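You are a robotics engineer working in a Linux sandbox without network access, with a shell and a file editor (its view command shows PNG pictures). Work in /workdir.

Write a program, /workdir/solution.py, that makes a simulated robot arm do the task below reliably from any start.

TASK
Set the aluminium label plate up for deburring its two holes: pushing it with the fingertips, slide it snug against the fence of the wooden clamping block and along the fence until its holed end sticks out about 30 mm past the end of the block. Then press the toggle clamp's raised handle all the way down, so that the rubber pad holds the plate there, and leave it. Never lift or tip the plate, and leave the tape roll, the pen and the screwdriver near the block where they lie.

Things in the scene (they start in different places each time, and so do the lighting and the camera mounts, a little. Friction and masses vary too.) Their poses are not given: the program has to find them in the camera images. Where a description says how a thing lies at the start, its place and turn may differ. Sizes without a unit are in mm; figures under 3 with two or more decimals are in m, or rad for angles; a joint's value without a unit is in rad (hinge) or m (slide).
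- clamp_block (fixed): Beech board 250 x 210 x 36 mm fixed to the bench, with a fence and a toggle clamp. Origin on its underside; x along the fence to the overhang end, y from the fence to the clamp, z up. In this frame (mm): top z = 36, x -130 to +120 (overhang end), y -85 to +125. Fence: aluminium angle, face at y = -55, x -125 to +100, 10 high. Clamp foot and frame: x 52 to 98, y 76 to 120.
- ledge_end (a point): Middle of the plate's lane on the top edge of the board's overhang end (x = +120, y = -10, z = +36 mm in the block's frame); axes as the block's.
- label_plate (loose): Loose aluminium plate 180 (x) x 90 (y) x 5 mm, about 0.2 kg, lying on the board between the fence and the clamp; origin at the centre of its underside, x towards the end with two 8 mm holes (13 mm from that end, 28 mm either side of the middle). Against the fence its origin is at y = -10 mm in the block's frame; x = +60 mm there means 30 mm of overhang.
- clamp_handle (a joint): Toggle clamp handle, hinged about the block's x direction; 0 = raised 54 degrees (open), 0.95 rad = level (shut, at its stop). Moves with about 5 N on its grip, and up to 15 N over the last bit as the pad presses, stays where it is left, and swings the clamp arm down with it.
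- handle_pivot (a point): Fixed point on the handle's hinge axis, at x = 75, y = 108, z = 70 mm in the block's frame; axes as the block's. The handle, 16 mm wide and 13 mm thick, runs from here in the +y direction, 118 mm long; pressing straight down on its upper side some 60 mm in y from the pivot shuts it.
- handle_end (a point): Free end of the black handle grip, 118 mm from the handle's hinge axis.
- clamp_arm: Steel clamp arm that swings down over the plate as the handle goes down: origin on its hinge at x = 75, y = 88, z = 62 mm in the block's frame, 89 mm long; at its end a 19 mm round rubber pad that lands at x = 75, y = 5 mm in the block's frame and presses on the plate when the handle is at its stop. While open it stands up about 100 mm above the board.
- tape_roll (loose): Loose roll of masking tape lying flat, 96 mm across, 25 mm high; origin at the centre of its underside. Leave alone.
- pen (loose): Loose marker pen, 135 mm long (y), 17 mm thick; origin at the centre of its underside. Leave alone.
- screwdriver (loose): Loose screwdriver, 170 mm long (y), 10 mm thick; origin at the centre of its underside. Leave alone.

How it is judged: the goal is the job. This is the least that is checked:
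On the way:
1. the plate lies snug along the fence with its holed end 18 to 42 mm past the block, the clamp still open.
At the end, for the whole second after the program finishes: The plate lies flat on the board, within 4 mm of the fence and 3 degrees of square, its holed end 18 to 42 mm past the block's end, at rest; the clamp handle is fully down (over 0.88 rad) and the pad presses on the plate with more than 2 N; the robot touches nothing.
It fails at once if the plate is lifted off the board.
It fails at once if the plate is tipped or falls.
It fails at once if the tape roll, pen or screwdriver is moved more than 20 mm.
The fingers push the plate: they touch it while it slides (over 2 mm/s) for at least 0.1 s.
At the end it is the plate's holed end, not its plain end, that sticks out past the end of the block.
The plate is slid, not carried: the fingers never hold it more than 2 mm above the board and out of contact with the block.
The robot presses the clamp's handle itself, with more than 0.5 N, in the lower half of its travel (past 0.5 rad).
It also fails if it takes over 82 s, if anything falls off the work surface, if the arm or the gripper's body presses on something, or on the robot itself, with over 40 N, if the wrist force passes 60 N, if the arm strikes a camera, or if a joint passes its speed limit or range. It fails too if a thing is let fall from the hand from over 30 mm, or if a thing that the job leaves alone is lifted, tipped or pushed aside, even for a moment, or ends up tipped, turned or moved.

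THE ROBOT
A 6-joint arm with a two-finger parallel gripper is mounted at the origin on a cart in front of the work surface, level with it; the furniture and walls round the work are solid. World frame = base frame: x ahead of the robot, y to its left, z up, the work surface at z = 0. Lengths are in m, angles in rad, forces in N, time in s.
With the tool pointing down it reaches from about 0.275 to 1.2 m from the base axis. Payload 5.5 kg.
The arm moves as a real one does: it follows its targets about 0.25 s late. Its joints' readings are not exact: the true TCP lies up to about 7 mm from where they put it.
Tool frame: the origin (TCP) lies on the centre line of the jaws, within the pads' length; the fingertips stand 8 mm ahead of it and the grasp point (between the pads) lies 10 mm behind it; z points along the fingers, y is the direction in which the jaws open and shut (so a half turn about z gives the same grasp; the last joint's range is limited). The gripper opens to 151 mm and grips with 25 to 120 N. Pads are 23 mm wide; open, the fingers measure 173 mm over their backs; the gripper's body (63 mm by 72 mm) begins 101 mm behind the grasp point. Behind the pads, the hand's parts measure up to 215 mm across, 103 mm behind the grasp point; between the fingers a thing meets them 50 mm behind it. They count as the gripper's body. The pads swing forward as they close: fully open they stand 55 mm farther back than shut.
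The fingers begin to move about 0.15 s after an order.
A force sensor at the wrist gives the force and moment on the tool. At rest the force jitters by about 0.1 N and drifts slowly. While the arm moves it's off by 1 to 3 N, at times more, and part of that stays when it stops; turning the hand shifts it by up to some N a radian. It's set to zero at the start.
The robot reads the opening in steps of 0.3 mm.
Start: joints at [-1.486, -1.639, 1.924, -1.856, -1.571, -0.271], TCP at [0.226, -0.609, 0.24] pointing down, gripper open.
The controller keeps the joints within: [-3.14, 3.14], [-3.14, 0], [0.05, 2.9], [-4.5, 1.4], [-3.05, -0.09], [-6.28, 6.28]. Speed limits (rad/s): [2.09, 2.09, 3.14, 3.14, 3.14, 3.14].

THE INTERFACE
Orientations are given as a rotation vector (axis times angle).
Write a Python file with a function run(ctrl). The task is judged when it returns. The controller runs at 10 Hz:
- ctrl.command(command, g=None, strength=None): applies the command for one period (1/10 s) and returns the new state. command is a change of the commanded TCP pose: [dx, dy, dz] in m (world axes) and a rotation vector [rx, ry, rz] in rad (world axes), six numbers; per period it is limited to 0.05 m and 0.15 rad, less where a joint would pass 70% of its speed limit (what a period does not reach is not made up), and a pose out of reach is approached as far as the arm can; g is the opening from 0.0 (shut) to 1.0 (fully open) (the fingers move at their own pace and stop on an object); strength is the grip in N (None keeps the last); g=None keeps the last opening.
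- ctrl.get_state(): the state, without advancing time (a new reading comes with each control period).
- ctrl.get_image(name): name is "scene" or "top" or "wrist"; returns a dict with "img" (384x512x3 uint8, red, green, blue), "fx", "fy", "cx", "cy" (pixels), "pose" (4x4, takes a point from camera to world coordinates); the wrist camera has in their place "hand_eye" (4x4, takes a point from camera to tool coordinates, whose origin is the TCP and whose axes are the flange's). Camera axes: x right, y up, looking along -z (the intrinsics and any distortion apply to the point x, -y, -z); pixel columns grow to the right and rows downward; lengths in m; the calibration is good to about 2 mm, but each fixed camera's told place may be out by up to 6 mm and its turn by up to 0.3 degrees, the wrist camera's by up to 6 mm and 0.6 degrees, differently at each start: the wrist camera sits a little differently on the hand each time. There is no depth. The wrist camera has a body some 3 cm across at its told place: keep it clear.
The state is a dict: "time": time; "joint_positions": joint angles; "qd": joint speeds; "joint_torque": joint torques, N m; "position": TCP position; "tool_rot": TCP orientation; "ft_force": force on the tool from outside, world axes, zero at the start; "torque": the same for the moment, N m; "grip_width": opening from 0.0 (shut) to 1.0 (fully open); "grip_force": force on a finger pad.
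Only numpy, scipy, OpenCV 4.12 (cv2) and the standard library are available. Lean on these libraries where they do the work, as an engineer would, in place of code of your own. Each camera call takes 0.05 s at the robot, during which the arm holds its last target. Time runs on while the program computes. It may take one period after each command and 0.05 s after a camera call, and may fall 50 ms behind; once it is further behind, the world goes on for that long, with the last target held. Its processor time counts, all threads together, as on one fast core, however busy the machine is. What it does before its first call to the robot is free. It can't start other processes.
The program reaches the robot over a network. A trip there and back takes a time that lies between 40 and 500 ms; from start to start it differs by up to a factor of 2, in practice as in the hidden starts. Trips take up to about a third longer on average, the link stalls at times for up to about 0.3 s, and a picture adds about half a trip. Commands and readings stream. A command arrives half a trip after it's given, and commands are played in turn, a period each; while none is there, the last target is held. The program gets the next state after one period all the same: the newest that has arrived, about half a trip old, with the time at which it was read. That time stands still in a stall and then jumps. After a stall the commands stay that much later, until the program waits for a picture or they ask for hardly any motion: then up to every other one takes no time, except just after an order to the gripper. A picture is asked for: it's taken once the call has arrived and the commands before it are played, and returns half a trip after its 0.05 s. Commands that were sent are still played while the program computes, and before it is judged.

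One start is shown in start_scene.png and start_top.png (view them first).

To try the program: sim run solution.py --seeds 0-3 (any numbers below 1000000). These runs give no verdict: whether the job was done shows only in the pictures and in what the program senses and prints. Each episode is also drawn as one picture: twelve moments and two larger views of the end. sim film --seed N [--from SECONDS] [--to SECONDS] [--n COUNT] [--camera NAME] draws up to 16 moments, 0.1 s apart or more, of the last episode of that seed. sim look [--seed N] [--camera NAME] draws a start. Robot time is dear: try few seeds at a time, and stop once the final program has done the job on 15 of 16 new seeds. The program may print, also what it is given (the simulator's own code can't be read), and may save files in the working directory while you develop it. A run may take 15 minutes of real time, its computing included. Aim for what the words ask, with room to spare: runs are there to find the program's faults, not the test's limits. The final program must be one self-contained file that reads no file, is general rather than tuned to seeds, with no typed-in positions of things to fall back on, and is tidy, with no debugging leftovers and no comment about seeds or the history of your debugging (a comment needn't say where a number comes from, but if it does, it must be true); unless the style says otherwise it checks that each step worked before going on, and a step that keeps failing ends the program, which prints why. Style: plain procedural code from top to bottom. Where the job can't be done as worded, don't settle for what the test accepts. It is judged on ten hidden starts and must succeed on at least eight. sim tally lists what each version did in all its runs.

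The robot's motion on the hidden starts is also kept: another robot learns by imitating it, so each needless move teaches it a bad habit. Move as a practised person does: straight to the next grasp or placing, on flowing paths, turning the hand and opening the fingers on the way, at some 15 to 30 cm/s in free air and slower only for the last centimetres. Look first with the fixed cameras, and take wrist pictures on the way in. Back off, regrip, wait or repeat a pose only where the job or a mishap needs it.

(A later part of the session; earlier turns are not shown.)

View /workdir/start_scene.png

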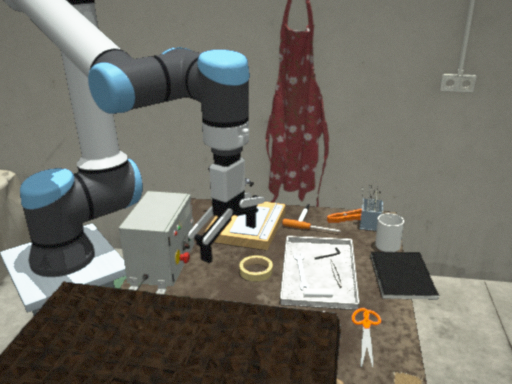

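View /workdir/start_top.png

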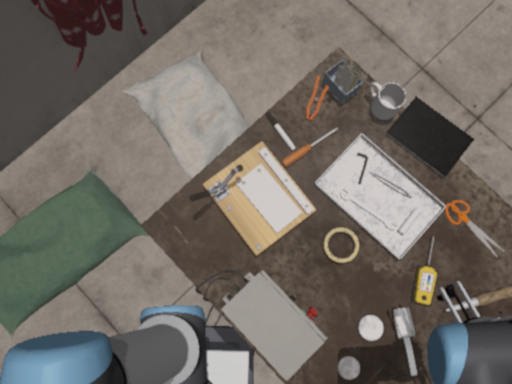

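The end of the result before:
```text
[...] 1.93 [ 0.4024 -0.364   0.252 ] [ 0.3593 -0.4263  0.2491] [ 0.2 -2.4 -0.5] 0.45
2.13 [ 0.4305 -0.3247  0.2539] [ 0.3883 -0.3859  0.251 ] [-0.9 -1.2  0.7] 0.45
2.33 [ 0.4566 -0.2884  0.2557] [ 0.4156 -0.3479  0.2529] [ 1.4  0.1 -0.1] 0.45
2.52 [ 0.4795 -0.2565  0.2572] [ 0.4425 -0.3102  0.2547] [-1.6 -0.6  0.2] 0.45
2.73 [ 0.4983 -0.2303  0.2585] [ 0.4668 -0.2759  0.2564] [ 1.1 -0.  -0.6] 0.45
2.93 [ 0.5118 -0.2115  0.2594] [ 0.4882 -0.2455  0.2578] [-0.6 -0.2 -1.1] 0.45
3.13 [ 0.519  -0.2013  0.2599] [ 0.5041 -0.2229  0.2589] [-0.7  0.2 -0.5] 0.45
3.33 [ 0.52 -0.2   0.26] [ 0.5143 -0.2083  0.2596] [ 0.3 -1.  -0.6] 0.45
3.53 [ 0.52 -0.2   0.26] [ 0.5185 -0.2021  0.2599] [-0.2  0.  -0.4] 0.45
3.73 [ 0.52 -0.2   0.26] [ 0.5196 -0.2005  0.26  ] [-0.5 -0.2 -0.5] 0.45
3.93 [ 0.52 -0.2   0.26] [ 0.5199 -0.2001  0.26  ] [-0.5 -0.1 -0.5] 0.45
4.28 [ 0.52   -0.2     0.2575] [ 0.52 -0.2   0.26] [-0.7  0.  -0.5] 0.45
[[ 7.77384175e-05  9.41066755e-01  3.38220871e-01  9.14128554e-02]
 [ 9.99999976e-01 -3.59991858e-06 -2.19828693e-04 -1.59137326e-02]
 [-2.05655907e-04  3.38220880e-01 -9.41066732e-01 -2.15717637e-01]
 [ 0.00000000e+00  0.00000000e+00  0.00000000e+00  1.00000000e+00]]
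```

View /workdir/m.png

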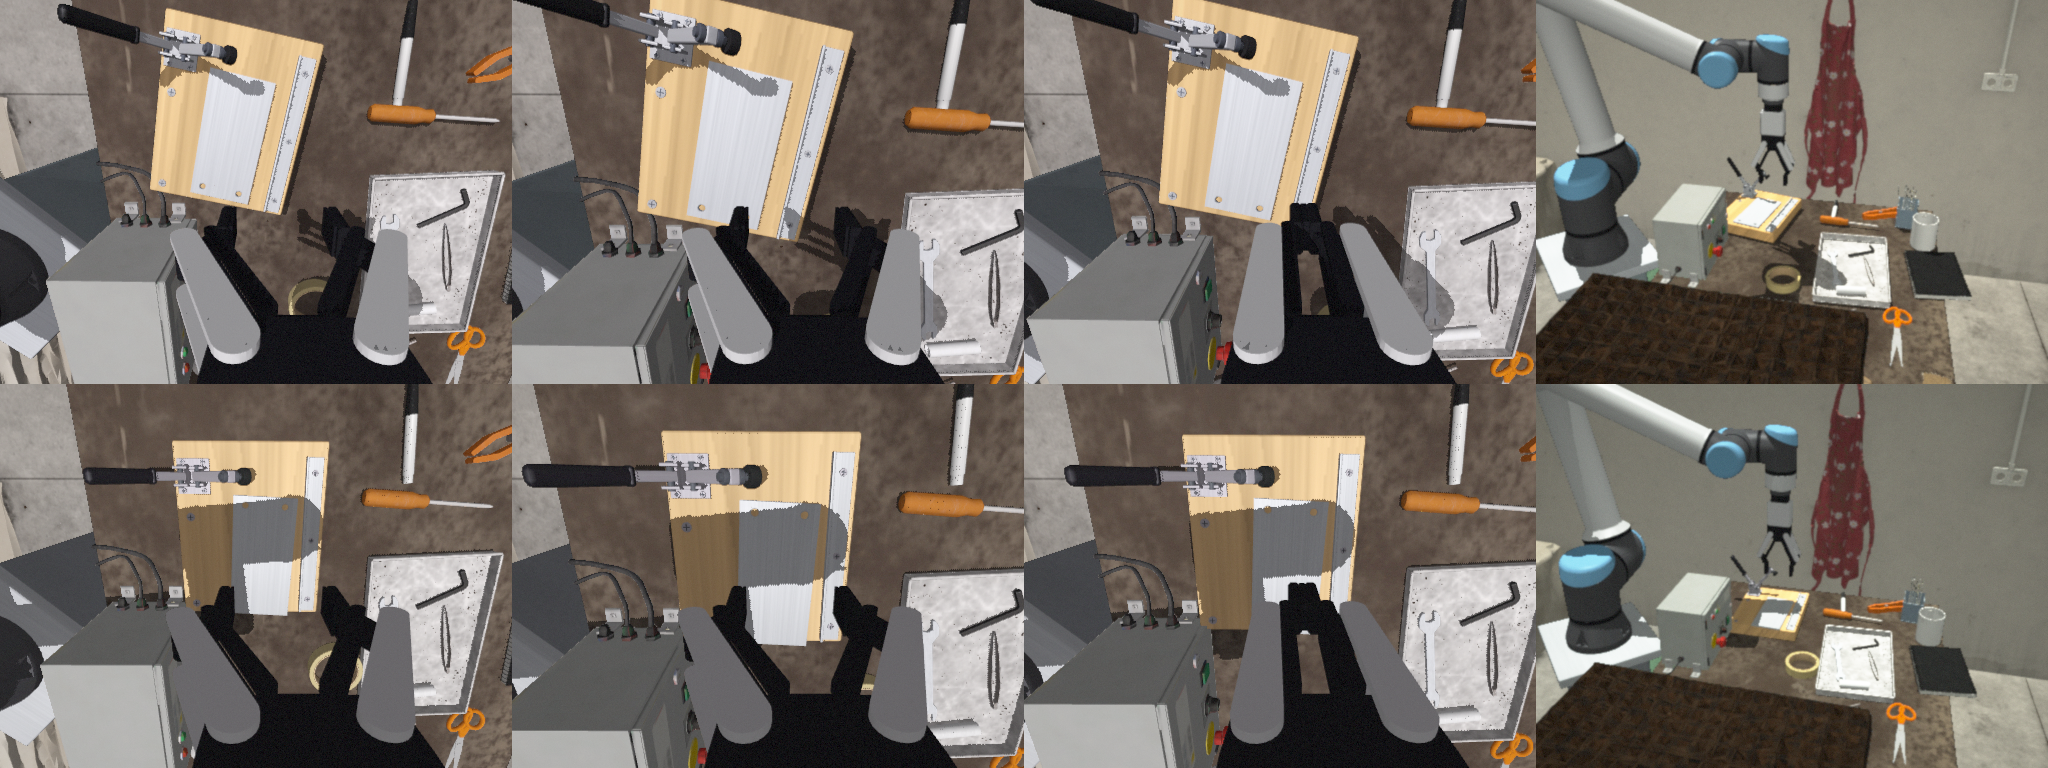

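```bash
cd /workdir; for s in 6 7 8 9 10 11 12 13 14 15 16 17 18 19 20 21 22 23; do sim look --seed $s --camera top; done | tail -1
python3 -c "
import cv2,numpy as np,pickle,glob
I=[cv2.imread(f'pics/look_{i}.png') for i in range(9,40)]
I=[i for i in I if i is not None][:18]
I=[cv2.resize(i[120:290,165:335],None,fx=2,fy=2,interpolation=cv2.INTER_CUBIC) for i in I]
cv2.imwrite('m.png',np.vstack([np.hstack(I[k:k+6]) for k in (0,6,12)]))
d=pickle.load(open('data/v2.pkl','rb'));e=pickle.load(open('data/v3.pkl','rb'))
def ch(im):
    f=im.astype(float);return np.clip((f[...,0]-f[...,2])/(f[...,0]+f[...,2]+10)*500+60,0,255).astype(np.uint8)
cv2.imwrite('m2.png',cv2.resize(np.vstack([np.hstack([ch(x['top']['img']),ch(x['w'][1][0]['img'])]) for x in (d,e)]),None,fx=1.6,fy=1.6))
print(d['top']['pose'],e['top']['pose'],d['top']['fx'],e['top']['fx'],d['w'][0][0]['fx'],e['w'][0][0]['fx'],d['w'][0][0]['cx'],e['w'][0][0]['cx'])
"; ls pics
```

View /workdir/m.png

View /workdir/m2.png

```text
picture: /workdir/pics/look_26.png
[[-0.02451725  0.9781365  -0.20651368  0.29566332]
 [-0.999668   -0.02562519 -0.00269147 -0.17892625]
 [-0.00792458  0.20637913  0.97844001  1.4287136 ]
 [ 0.          0.          0.          1.        ]] [[-0.01226832  0.98083747 -0.19444113  0.31091363]
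 [-0.99991082 -0.01305996 -0.00278995 -0.17935237]
 [-0.00527588  0.19438956  0.98091022  1.42363051]
 [ 0.          0.          0.          1.        ]] 501.1531609158712 501.1531609158712 296.39447445345195 296.39447445345195 257.587598572249 257.587598572249
film_2_2.png
film_3_3.png
look_1.png
look_10.png
look_11.png
look_12.png
look_13.png
look_14.png
look_15.png
look_16.png
look_17.png
look_18.png
look_19.png
look_2.png
look_20.png
look_21.png
look_22.png
look_23.png
look_24.png
look_25.png
look_26.png
look_3.png
look_4.png
look_5.png
look_6.png
look_7.png
look_8.png
look_9.png
[ WARN:0@0.140] global loadsave.cpp:275 findDecoder imread_('pics/look_27.png'): can't open/read file: check file path/integrity
[ WARN:0@0.140] global loadsave.cpp:275 findDecoder imread_('pics/look_28.png'): can't open/read file: check file path/integrity
[ WARN:0@0.140] global loadsave.cpp:275 findDecoder imread_('pics/look_29.png'): can't open/read file: check file path/integrity
[ WARN:0@0.140] global loadsave.cpp:275 findDecoder imread_('pics/look_30.png'): can't open/read file: check file path/integrity
[ WARN:0@0.140] global loadsave.cpp:275 findDecoder imread_('pics/look_31.png'): can't open/read file: check file path/integrity
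[ WARN:0@0.140] global loadsave.cpp:275 findDecoder imread_('pics/look_32.png'): can't open/read file: check file path/integrity
[ WARN:0@0.141] global loadsave.cpp:275 findDecoder imread_('pics/look_33.png'): can't open/read file: check file path/integrity
[ WARN:0@0.141] global loadsave.cpp:275 findDecoder imread_('pics/look_34.png'): can't open/read file: check file path/integrity
[ WARN:0@0.141] global loadsave.cpp:275 findDecoder imread_('pics/look_35.png'): can't open/read file: check file path/integrity
[ WARN:0@0.141] global loadsave.cpp:275 findDecoder imread_('pics/look_36.png'): can't open/read file: check file path/integrity
[ WARN:0@0.141] global loadsave.cpp:275 findDecoder imread_('pics/look_37.png'): can't open/read file: check file path/integrity
[ WARN:0@0.141] global loadsave.cpp:275 findDecoder imread_('pics/look_38.png'): can't open/read file: check file path/integrity
[ WARN:0@0.141] global loadsave.cpp:275 findDecoder imread_('pics/look_39.png'): can't open/read file: check file path/integrity
```

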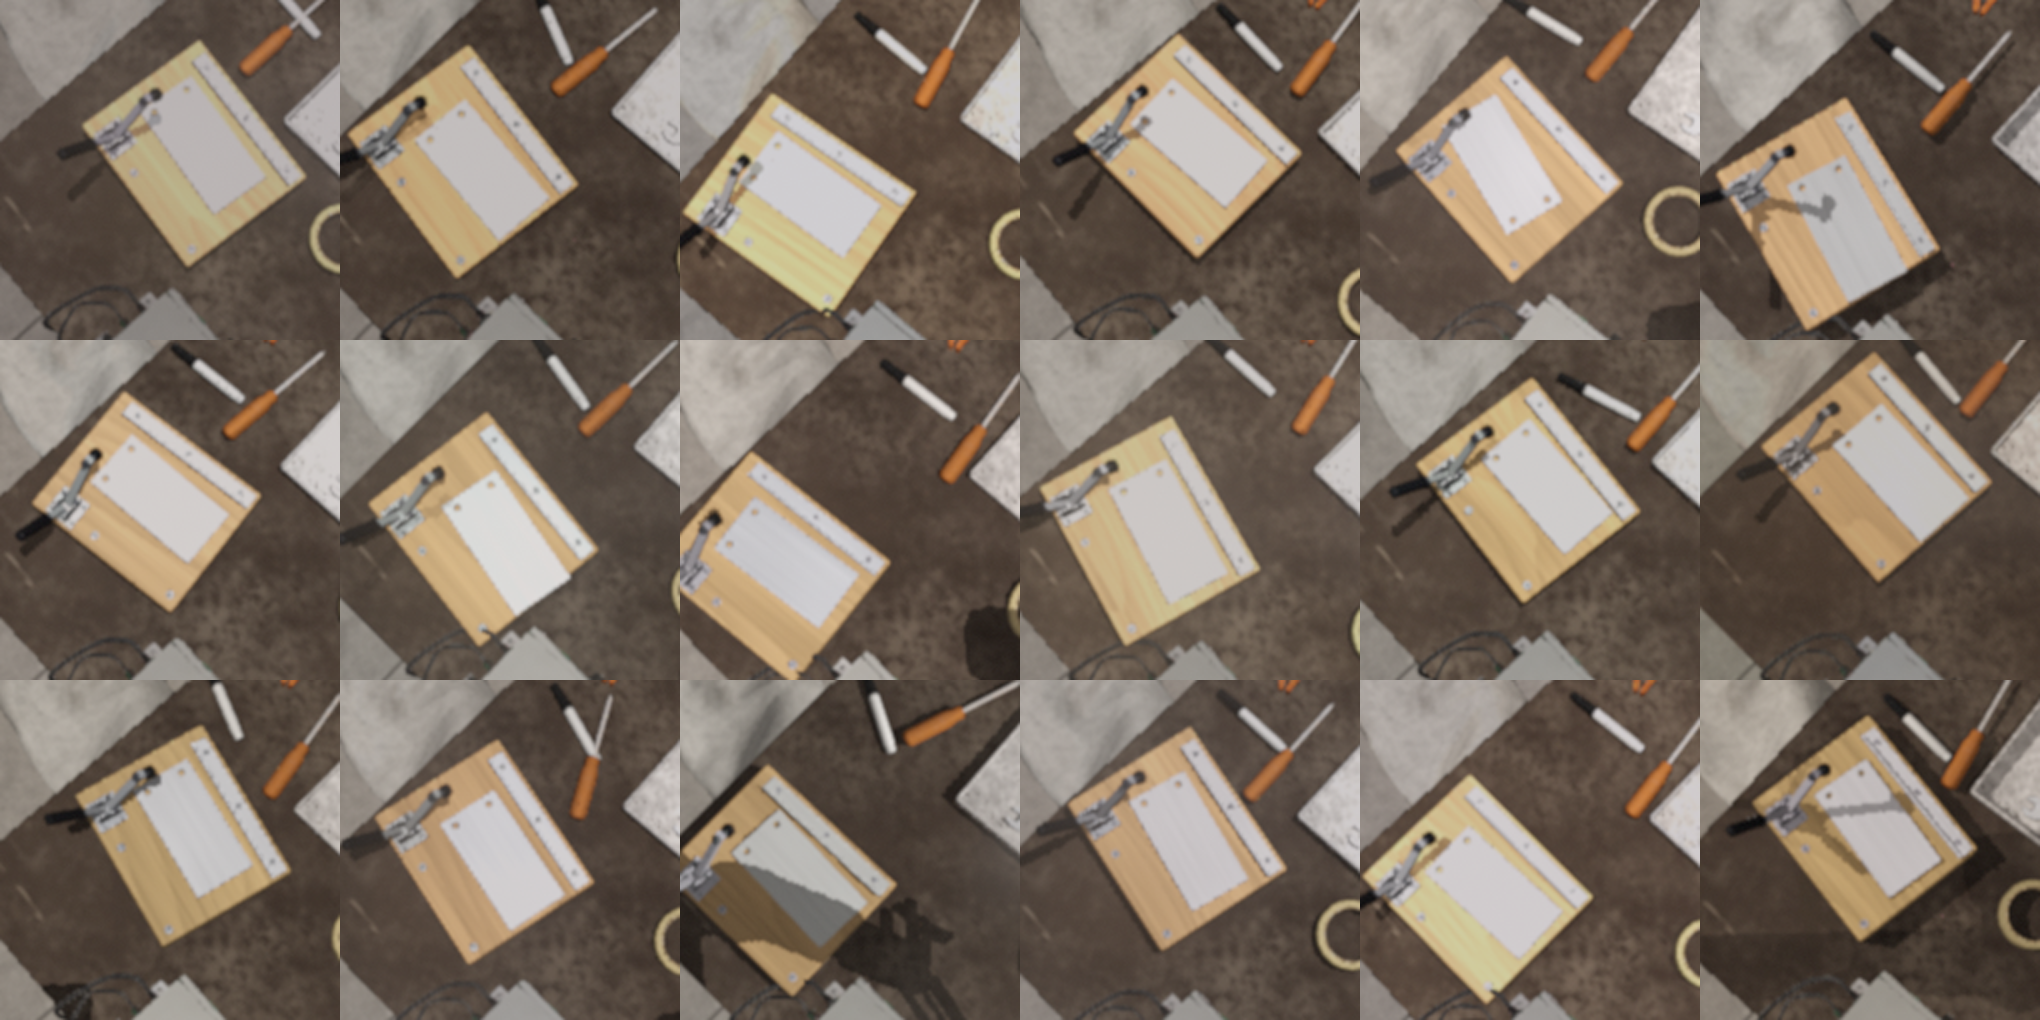

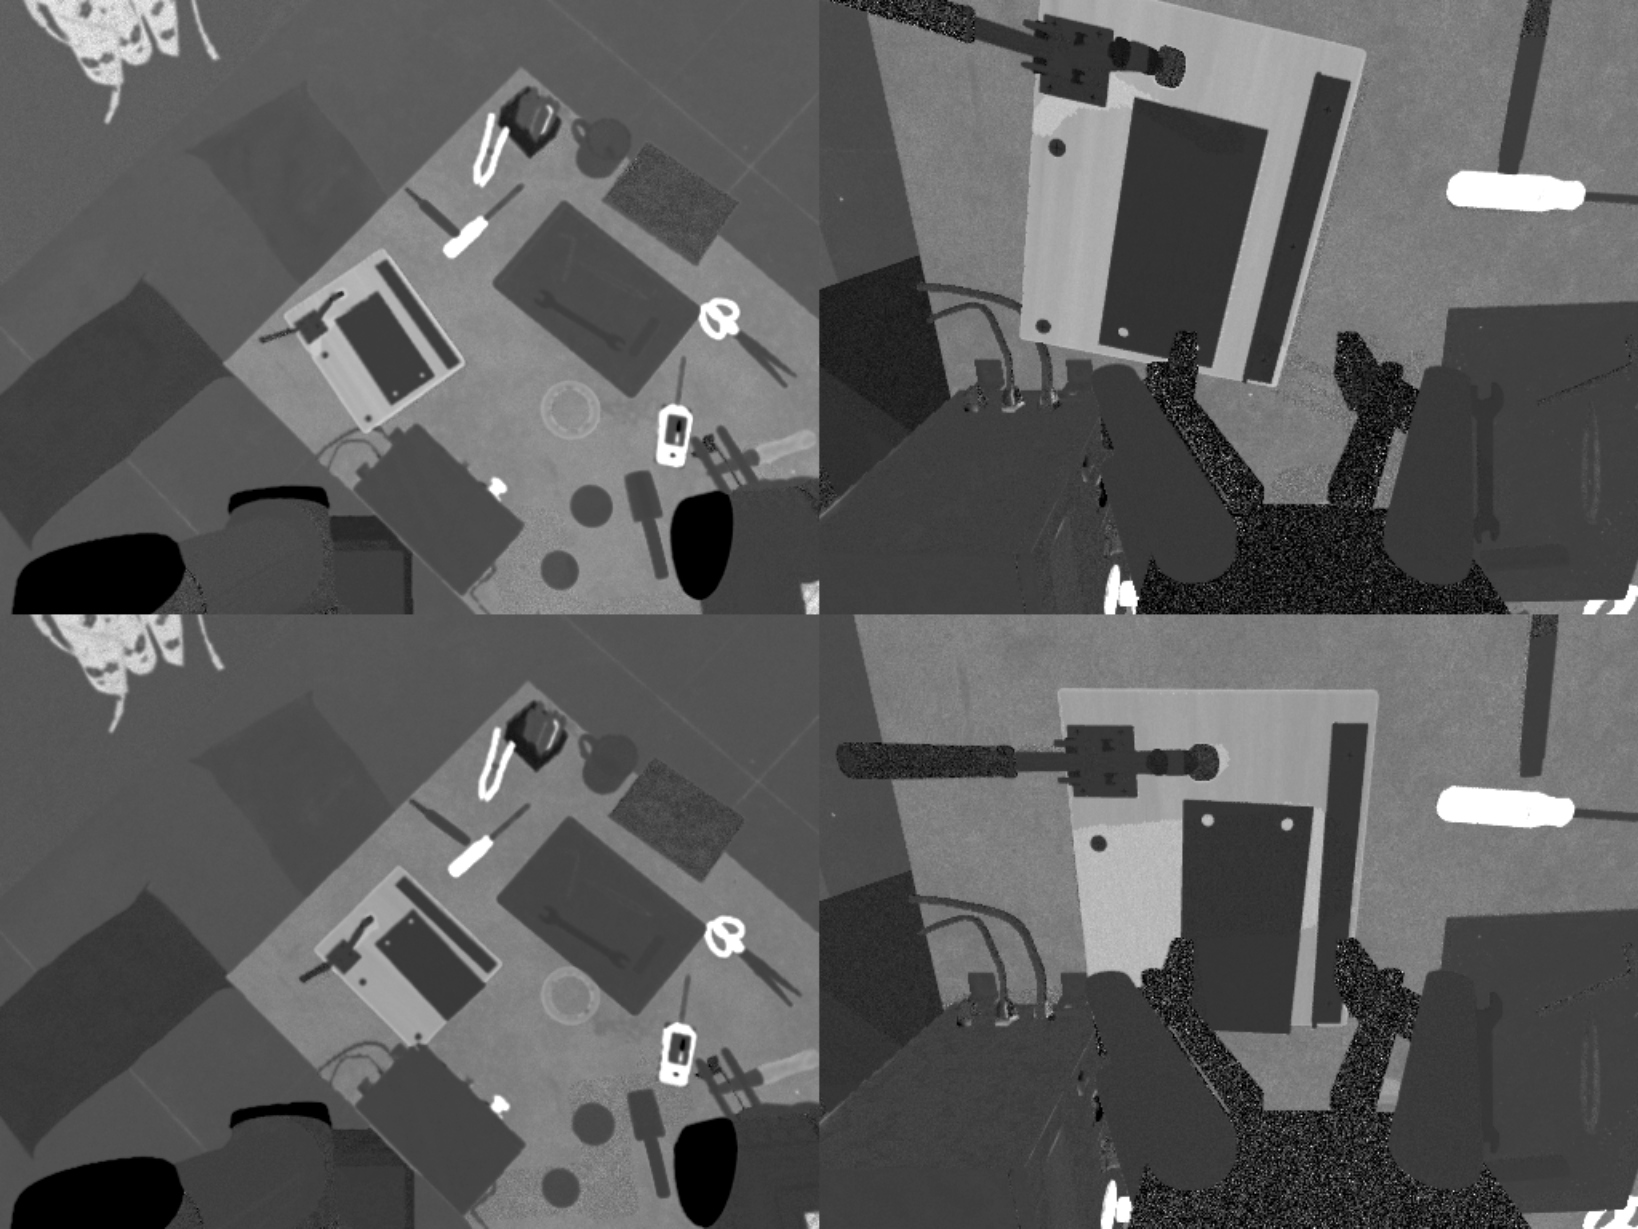

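```bash
cd /workdir; cat > vis.py <<'E'
import cv2
import numpy as np
from scipy.ndimage import map_coordinates
from scipy.optimize import least_squares
from scipy.spatial.transform import Rotation

# Geometry in the block's frame (m).
BOARD = (-0.130, 0.120, -0.085, 0.125)      # x0, x1, y0, y1
BOARD_Z = 0.036
FENCE = (-0.125, 0.100, -0.080, -0.055)
FENCE_Z = 0.046
FOOT = (0.052, 0.098, 0.076, 0.120)
PLATE = (-0.090, 0.090, -0.045, 0.045)      # in the plate's own frame
PLATE_Z = 0.041
HOLES = np.array([[0.077, 0.028, PLATE_Z], [0.077, -0.028, PLATE_Z]])


def frame(x, y, yaw):
    """4x4 transform of a pose in the plane."""
    c, s = np.cos(yaw), np.sin(yaw)
    return np.array([[c, -s, 0, x], [s, c, 0, y], [0, 0, 1, 0], [0, 0, 0, 1]])


def rigid(position, rotvec):
    T = np.eye(4)
    T[:3, :3] = Rotation.from_rotvec(rotvec).as_matrix()
    T[:3, 3] = position
    return T


def apply(T, points):
    return np.asarray(points) @ T[:3, :3].T + T[:3, 3]


def wrap(angle):
    return (angle + np.pi) % (2 * np.pi) - np.pi


def project(pic, to_camera, points):
    p = apply(to_camera, points)
    return np.stack([pic["cx"] - pic["fx"] * p[..., 0] / p[..., 2],
                     pic["cy"] + pic["fy"] * p[..., 1] / p[..., 2]], -1)


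def sample(image, pixels):
    return map_coordinates(image, [pixels[..., 1], pixels[..., 0]], order=1, cval=np.nan)


def yellowness(pic):
    """High on wood, middling on the bench, low on metal, and much the same in shadow."""
    rgb = pic["img"].astype(np.float32)
    warm = 0.25 * rgb[..., 0] + 0.75 * rgb[..., 1]
    return (warm - rgb[..., 2]) / (warm + rgb[..., 2] + 10)


def grid(box, step):
    return np.meshgrid(np.arange(box[0], box[1] + step / 2, step), np.arange(box[2], box[3] + step / 2, step))


def inside(x, y, box, margin=0.0):
    return (x > box[0] - margin) & (x < box[1] + margin) & (y > box[2] - margin) & (y < box[3] + margin)


def search(pic, to_camera, area, z, step, pattern, radius, yaws):
    """Pose (x, y, yaw) at which pattern(x, y) best matches the plane at height z, and the score."""
    x, y = grid(area, step)
    pixels = project(pic, to_camera, np.stack([x, y, np.full_like(x, z)], -1)).astype(np.float32)
    plane = cv2.remap(np.clip(yellowness(pic), -0.1, 0.3), pixels, None, cv2.INTER_LINEAR, borderMode=cv2.BORDER_REPLICATE)
    u, v = grid((-radius, radius, -radius, radius), step)
    best = (-np.inf, None)
    for yaw in yaws:
        c, s = np.cos(yaw), np.sin(yaw)
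        template = pattern(c * u + s * v, c * v - s * u).astype(np.float32)
        used = np.isfinite(template)
        template = np.where(used, template - template[used].mean(), 0)
        scores = cv2.matchTemplate(plane, template / np.abs(template).sum(), cv2.TM_CCORR)
        _, score, _, (col, row) = cv2.minMaxLoc(scores)
        if score > best[0]:
            best = (score, np.array([area[0] + radius + col * step, area[2] + radius + row * step, yaw]))
    return best[1], best[0]


def block_pattern(x, y):
    pattern = np.where(inside(x, y, BOARD, 0.015), 0.4, np.nan)
    pattern[inside(x, y, BOARD)] = 1
    pattern[inside(x, y, (-0.130, 0.085, -0.055, 0.075))] = np.nan
    pattern[inside(x, y, (-0.07, 0.03, -0.01, 0.04)) | inside(x, y, FENCE) | inside(x, y, FOOT)] = 0
    return pattern


def plate_pattern(x, y):
    return np.where(inside(x, y, PLATE), 0, np.where(inside(x, y, PLATE, 0.01), 1, np.nan))
E
cat > t1.py <<'E'
from vis import *
import pickle,time
d=pickle.load(open('data/v2.pkl','rb'))
pics=[]
for i in list(range(1,7))+list(range(9,27)):
    p=dict(d['top']);p['img']=cv2.imread(f'pics/look_{i}.png')[...,::-1];pics.append(p)
out=[]
for p in pics:
    t=time.process_time()
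    W=np.linalg.inv(p['pose'])
    b,sb=search(p,W,(0.15,1.05,-0.7,0.3),BOARD_Z,0.005,block_pattern,0.2,np.radians(np.arange(0,360,4)))
    t1=time.process_time()
    C=W@frame(*b)
    q,sq=search(p,C,(-0.19,0.19,-0.14,0.19),PLATE_Z,0.0025,plate_pattern,0.115,np.radians(np.arange(-90,90,3)))
    print(b.round(3),np.degrees(b[2]).round(),round(sb,3),q.round(3),round(sq,3),round(t1-t,2),round(time.process_time()-t1,2))
    x,y=grid((-.16,.16,-.12,.16),.001)
    im=cv2.remap(p['img'].copy(),project(p,C,np.stack([x,y,0*x+BOARD_Z],-1)).astype(np.float32),None,1)
    def box(B,T=np.eye(4)):
        P=apply(T,[[B[0],B[2],0],[B[1],B[2],0],[B[1],B[3],0],[B[0],B[3],0]])[:,:2]
        cv2.polylines(im,[((P+[.16,.12])*1000).round().astype(np.int32)],True,(255,0,0))
    box(BOARD);box(FENCE);box(PLATE,frame(*q));out.append(im[::-1,:,::-1])
cv2.imwrite('m.png',np.vstack([np.hstack(out[k:k+6]) for k in range(0,24,6)]))
E
python3 t1.py
```

View /workdir/m.png

```text
[ 0.55  -0.21   0.559] 32.0 0.056 [-0.017  0.012  0.   ] 0.055 0.07 0.08
[ 0.595 -0.175  0.908] 52.0 0.065 [-0.04   0.007  0.   ] 0.064 0.07 0.08
[ 0.535 -0.13   0.559] 32.0 0.064 [-0.03   0.015  0.   ] 0.074 0.07 0.08
[ 0.53  -0.19   0.768] 44.0 0.058 [-0.04   0.007 -0.052] 0.055 0.07 0.08
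[ 0.535 -0.155  0.628] 36.0 0.053 [-0.007  0.025 -0.105] 0.051 0.07 0.09
[ 0.565 -0.135  0.698] 40.0 0.058 [-0.048  0.005 -0.052] 0.059 0.07 0.08
[ 0.58  -0.21   0.628] 36.0 0.05 [-0.007  0.005 -0.052] 0.049 0.07 0.08
[ 0.575 -0.11   0.628] 36.0 0.062 [-0.038  0.01   0.052] 0.061 0.07 0.08
[ 0.515 -0.1    0.908] 52.0 0.055 [-0.012  0.007  0.   ] 0.065 0.07 0.08
[ 0.595 -0.17   0.768] 44.0 0.059 [-0.02   0.01   0.052] 0.067 0.07 0.08
[ 0.56  -0.145  0.698] 40.0 0.059 [ 0.003  0.025 -0.157] 0.064 0.07 0.08
[ 0.5   -0.115  0.559] 32.0 0.061 [-0.045  0.012 -0.105] 0.06 0.07 0.08
[ 0.575 -0.135  0.908] 52.0 0.056 [-0.025  0.01  -0.052] 0.062 0.07 0.08
[ 0.535 -0.14   0.628] 36.0 0.061 [-0.04   0.012 -0.052] 0.053 0.07 0.08
[ 0.485 -0.06   0.908] 52.0 0.064 [-0.02   0.007  0.   ] 0.065 0.07 0.09
[ 0.53  -0.12   0.489] 28.0 0.051 [-0.025  0.002  0.   ] 0.05 0.07 0.09
[ 0.585 -0.175  0.628] 36.0 0.067 [-0.02  -0.     0.052] 0.066 0.07 0.09
[ 0.625 -0.185  0.698] 40.0 0.067 [-0.035  0.007  0.   ] 0.061 0.07 0.08
[ 0.575 -0.195  0.489] 28.0 0.066 [-0.007  0.002  0.052] 0.069 0.07 0.08
[ 0.555 -0.14   0.559] 32.0 0.064 [-0.032  0.007  0.   ] 0.068 0.07 0.08
[ 0.52  -0.075  0.768] 44.0 0.066 [-0.025  0.005  0.   ] 0.064 0.07 0.08
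[ 0.57  -0.16   0.559] 32.0 0.058 [-0.017  0.01  -0.052] 0.063 0.07 0.08
[ 0.505 -0.1    0.768] 44.0 0.052 [-0.027  0.01   0.052] 0.061 0.07 0.08
[ 0.59  -0.17   0.628] 36.0 0.075 [-0.02   0.01  -0.052] 0.078 0.07 0.08
```

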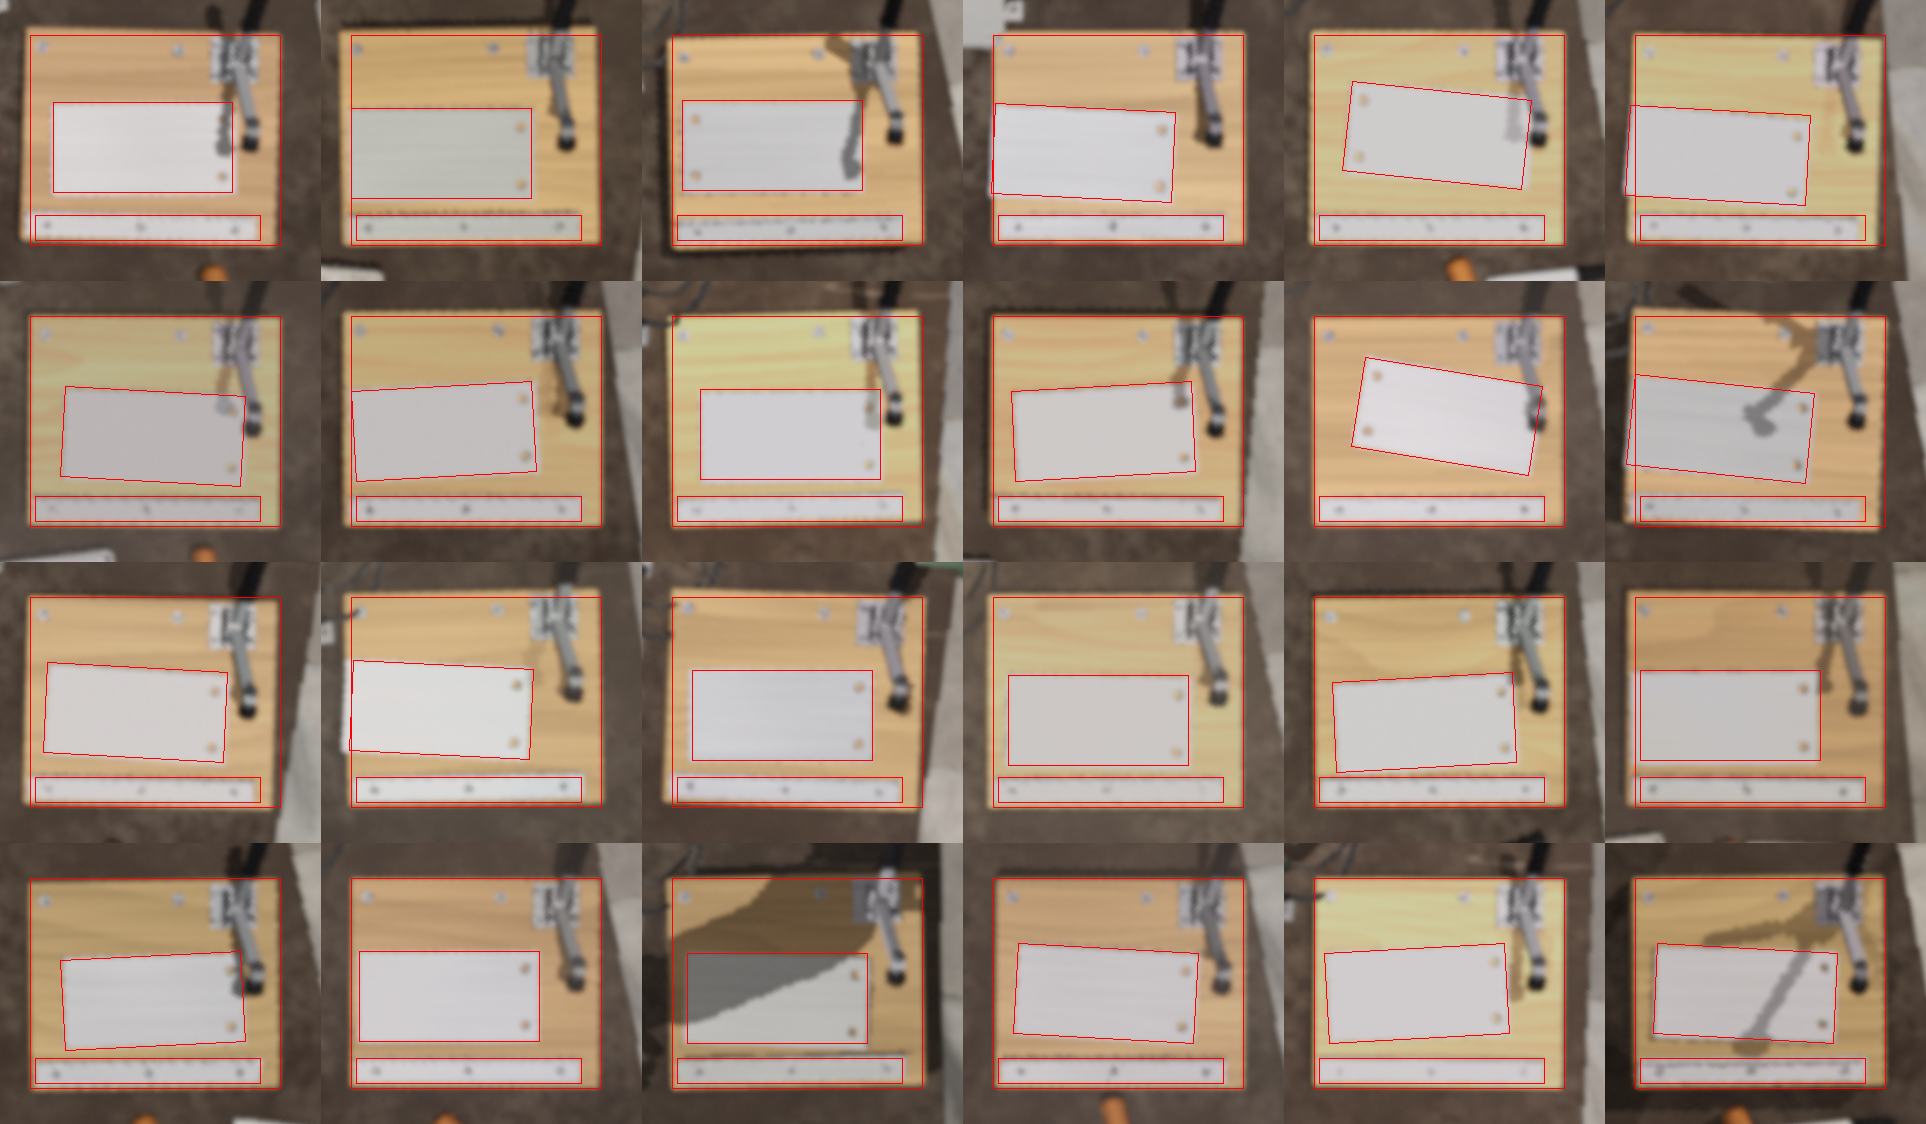

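```bash
cd /workdir; cat >> vis.py <<'E'


def outline(box, z_low, z_high, eye):
    """Points on the silhouette of an upright box seen from eye, and their outward normals."""
    x0, x1, y0, y1 = box
    points, normals = [], []
    for a, b, normal in (((x0, y0), (x1, y0), (0, -1, 0)), ((x1, y0), (x1, y1), (1, 0, 0)),
                         ((x0, y1), (x1, y1), (0, 1, 0)), ((x0, y0), (x0, y1), (-1, 0, 0))):
        count = int(np.hypot(b[0] - a[0], b[1] - a[1]) / 0.004)
        side_seen = np.dot(normal[:2], eye[:2] - a) > 0
        xy = np.linspace(a, b, count + 2)[1:-1]
        points.append(np.c_[xy, np.full(count, z_low if side_seen else z_high)])
        normals.append(np.tile(normal, (count, 1)))
    return np.vstack(points), np.vstack(normals)


def find_edges(colour, pixels, across, reach):
    """Place of the strongest rise in colour along each line, and whether it is a clear one."""
    offsets = np.arange(-reach - 1, reach + 1.01, 0.5)
    profile = sample(colour, pixels[:, None] + offsets[:, None] * across[:, None])
    rise = np.nan_to_num(profile[:, 4:] - profile[:, :-4])
    peak = rise.argmax(1)
    weight = np.clip(rise - 0.5 * rise.max(1, keepdims=True), 0, None) * (abs(np.arange(rise.shape[1]) - peak[:, None]) <= 3)
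    shift = weight @ offsets[2:-2] / (weight.sum(1) + 1e-9)
    clear = (rise.max(1) > 0.035) & np.isfinite(profile).all(1)
    return pixels + shift[:, None] * across, clear


def fit(pic, to_camera, block, plate, reaches):
    """Fit the outlines of the block and the plate to a picture."""
    colour = cv2.GaussianBlur(yellowness(pic), (0, 0), 0.7)
    colour[cv2.blur(pic["img"], (3, 3)).max(2) < 32] = np.nan

    def views(p):
        on_block = to_camera @ frame(*p[:3]) @ rigid([0, 0, p[6]], [p[7], p[8], 0])
        return on_block, on_block @ frame(*p[3:6])

    p = np.r_[block, plate, 0, 0, 0]
    start = p.copy()
    spread = np.array([0.02, 0.02, 0.05, 0.02, 0.02, 0.2, 0.003, 0.004, 0.004])
    for reach in reaches:
        on_block, on_plate = views(p)
        eye = np.linalg.inv(on_block)[:3, 3]
        board, fence, foot = (outline(BOARD, 0, BOARD_Z, eye), outline(FENCE, BOARD_Z, BOARD_Z + 0.003, eye),
                              outline(FOOT, BOARD_Z, BOARD_Z + 0.003, eye))
        if eye[1] < FENCE[3]:
            fence[0][fence[1][:, 1] > 0, 2] = FENCE_Z
        fixed = np.vstack([board[0], fence[0], foot[0]]), np.vstack([-board[1], fence[1], foot[1]])
        loose = outline(PLATE, BOARD_Z, PLATE_Z, np.linalg.inv(on_plate)[:3, 3])
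        matches = []
        for view, (points, normals) in zip((on_block, on_plate), (fixed, loose)):
            pixels = project(pic, view, points)
            along = project(pic, view, points + 0.001 * np.cross([0, 0, 1], normals)) - pixels
            across = np.c_[-along[:, 1], along[:, 0]] / np.linalg.norm(along, axis=1, keepdims=True)
            found, clear = find_edges(colour, pixels, across, reach)
            matches.append((points[clear], found[clear], across[clear]))

        def misses(q):
            return [((project(pic, view, points) - found) * across).sum(1)
                    for view, (points, found, across) in zip(views(q), matches)]

        p = least_squares(lambda q: np.concatenate(misses(q) + [(q - start) / spread]), p, x_scale=spread,
                          loss="cauchy", f_scale=reach / 4, max_nfev=6).x
    return p, [int((abs(m) < 1).sum()) for m in misses(p)], views(p), matches, misses(p)
E
cat > t2.py <<'E'
from vis import *
import pickle,time
np.set_printoptions(suppress=True,linewidth=150)
out=[]
for s in (2,3):
    d=pickle.load(open(f'data/v{s}.pkl','rb'));p=d['top']
    W=np.linalg.inv(p['pose'])
    b,sb=search(p,W,(0.15,1.05,-0.7,0.3),BOARD_Z,0.005,block_pattern,0.2,np.radians(np.arange(0,360,4)))
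    q,sq=search(p,W@frame(*b),(-0.19,0.19,-0.14,0.19),PLATE_Z,0.0025,plate_pattern,0.115,np.radians(np.arange(-90,90,3)))
    r=fit(p,W,b,q,(3,2,2));print(r[0].round(4),r[1]);P=r[0]
    for im,st in d['w']:
        t=time.process_time()
        W=np.linalg.inv(rigid(st['position'],st['tool_rot'])@im['hand_eye'])
        r=fit(im,W,P[:3],P[3:6],(14,7,3,2));print(r[0].round(4),r[1],time.process_time()-t)
        o=cv2.resize(im['img'][...,::-1],None,fx=2,fy=2)
        for v,(pt,f,a),m in zip(r[2],r[3],r[4]):
            for u,e in zip(project(im,v,pt),m): cv2.circle(o,tuple((u*2+.5).round().astype(int)),1,(0,160,0) if abs(e)<.6 else (0,0,255) if e>0 else (255,0,0),-1)
        out.append(o[:600,:700])
        pt,f,a=r[3][0];m=r[4][0]
        for nm,sel in dict(bx0=pt[:,0]==BOARD[0],bx1=pt[:,0]==BOARD[1],by0=pt[:,1]==BOARD[2],by1=pt[:,1]==BOARD[3],fy0=pt[:,1]==FENCE[2],fy1=pt[:,1]==FENCE[3],fx1=pt[:,0]==FENCE[1],ft0=pt[:,0]==FOOT[0],ft1=pt[:,0]==FOOT[1]).items():
            if sel.sum():print(nm,sel.sum(),np.median(m[sel]).round(2),end='; ')
        print()
cv2.imwrite('m.png',np.vstack([np.hstack(out[:3]),np.hstack(out[3:])]))
E
python3 t2.py
```

View /workdir/m.png

```text
[ 0.5293 -0.131   0.5845 -0.0288  0.013  -0.0194  0.0269 -0.0004  0.0002] [322, 134]
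[ 0.5301 -0.1405  0.5807 -0.0291  0.0144 -0.0212  0.0048 -0.0154 -0.0029] [374, 134] 0.03076633300000009
bx0 46 -0.17; bx1 52 -0.04; by0 62 0.2; by1 56 -0.12; fy0 56 0.79; fy1 56 0.04; fx1 6 0.2; ft0 11 -0.14; ft1 11 0.12; 
[ 0.5298 -0.1403  0.5805 -0.029   0.0145 -0.0198  0.0037 -0.0132 -0.0009] [324, 127] 0.03306460000000011
bx0 40 -0.14; bx1 31 -0.08; by0 62 0.03; by1 51 -0.09; fy0 56 0.93; fy1 56 0.14; fx1 6 -0.0; ft0 11 -0.11; ft1 11 -0.02; 
[ 0.5299 -0.1404  0.5811 -0.0291  0.0145 -0.0213  0.004  -0.0137 -0.0006] [313, 134] 0.030734245999999965
bx0 43 -0.19; bx1 40 -0.09; by0 52 0.11; by1 53 -0.12; fy0 47 0.88; fy1 48 0.11; fx1 6 0.14; ft0 11 -0.1; ft1 11 0.03; 
[ 0.5208 -0.1879  0.7813 -0.0414  0.0028 -0.0407  0.0279 -0.0013 -0.0003] [313, 134]
[ 0.527  -0.1843  0.7858 -0.0446  0.0035 -0.0471  0.0054  0.0002  0.0001] [303, 122] 0.03125188999999984
bx0 10 1.12; bx1 52 -0.68; by0 62 0.45; by1 58 0.07; fy0 56 0.52; fy1 56 0.34; fx1 6 1.43; ft0 11 -0.86; ft1 11 0.71; 
[ 0.5283 -0.185   0.7847 -0.0428  0.0035 -0.047   0.0029  0.0001  0.    ] [165, 80] 0.028283394000000017
bx0 4 1.95; bx1 52 -1.06; by0 45 0.57; by1 44 1.37; fy0 41 0.56; fy1 56 0.29; fx1 6 1.48; ft0 11 -1.38; ft1 11 1.03; 
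[ 0.5269 -0.1856  0.7803 -0.0394  0.0037 -0.0522  0.006  -0.0014 -0.0015] [299, 71] 0.02859470900000005
bx0 17 -0.27; bx1 52 0.05; by0 52 0.13; by1 54 -0.03; fy0 48 0.9; fy1 47 0.24; fx1 6 0.15; ft0 11 -0.46; ft1 11 0.21;
```

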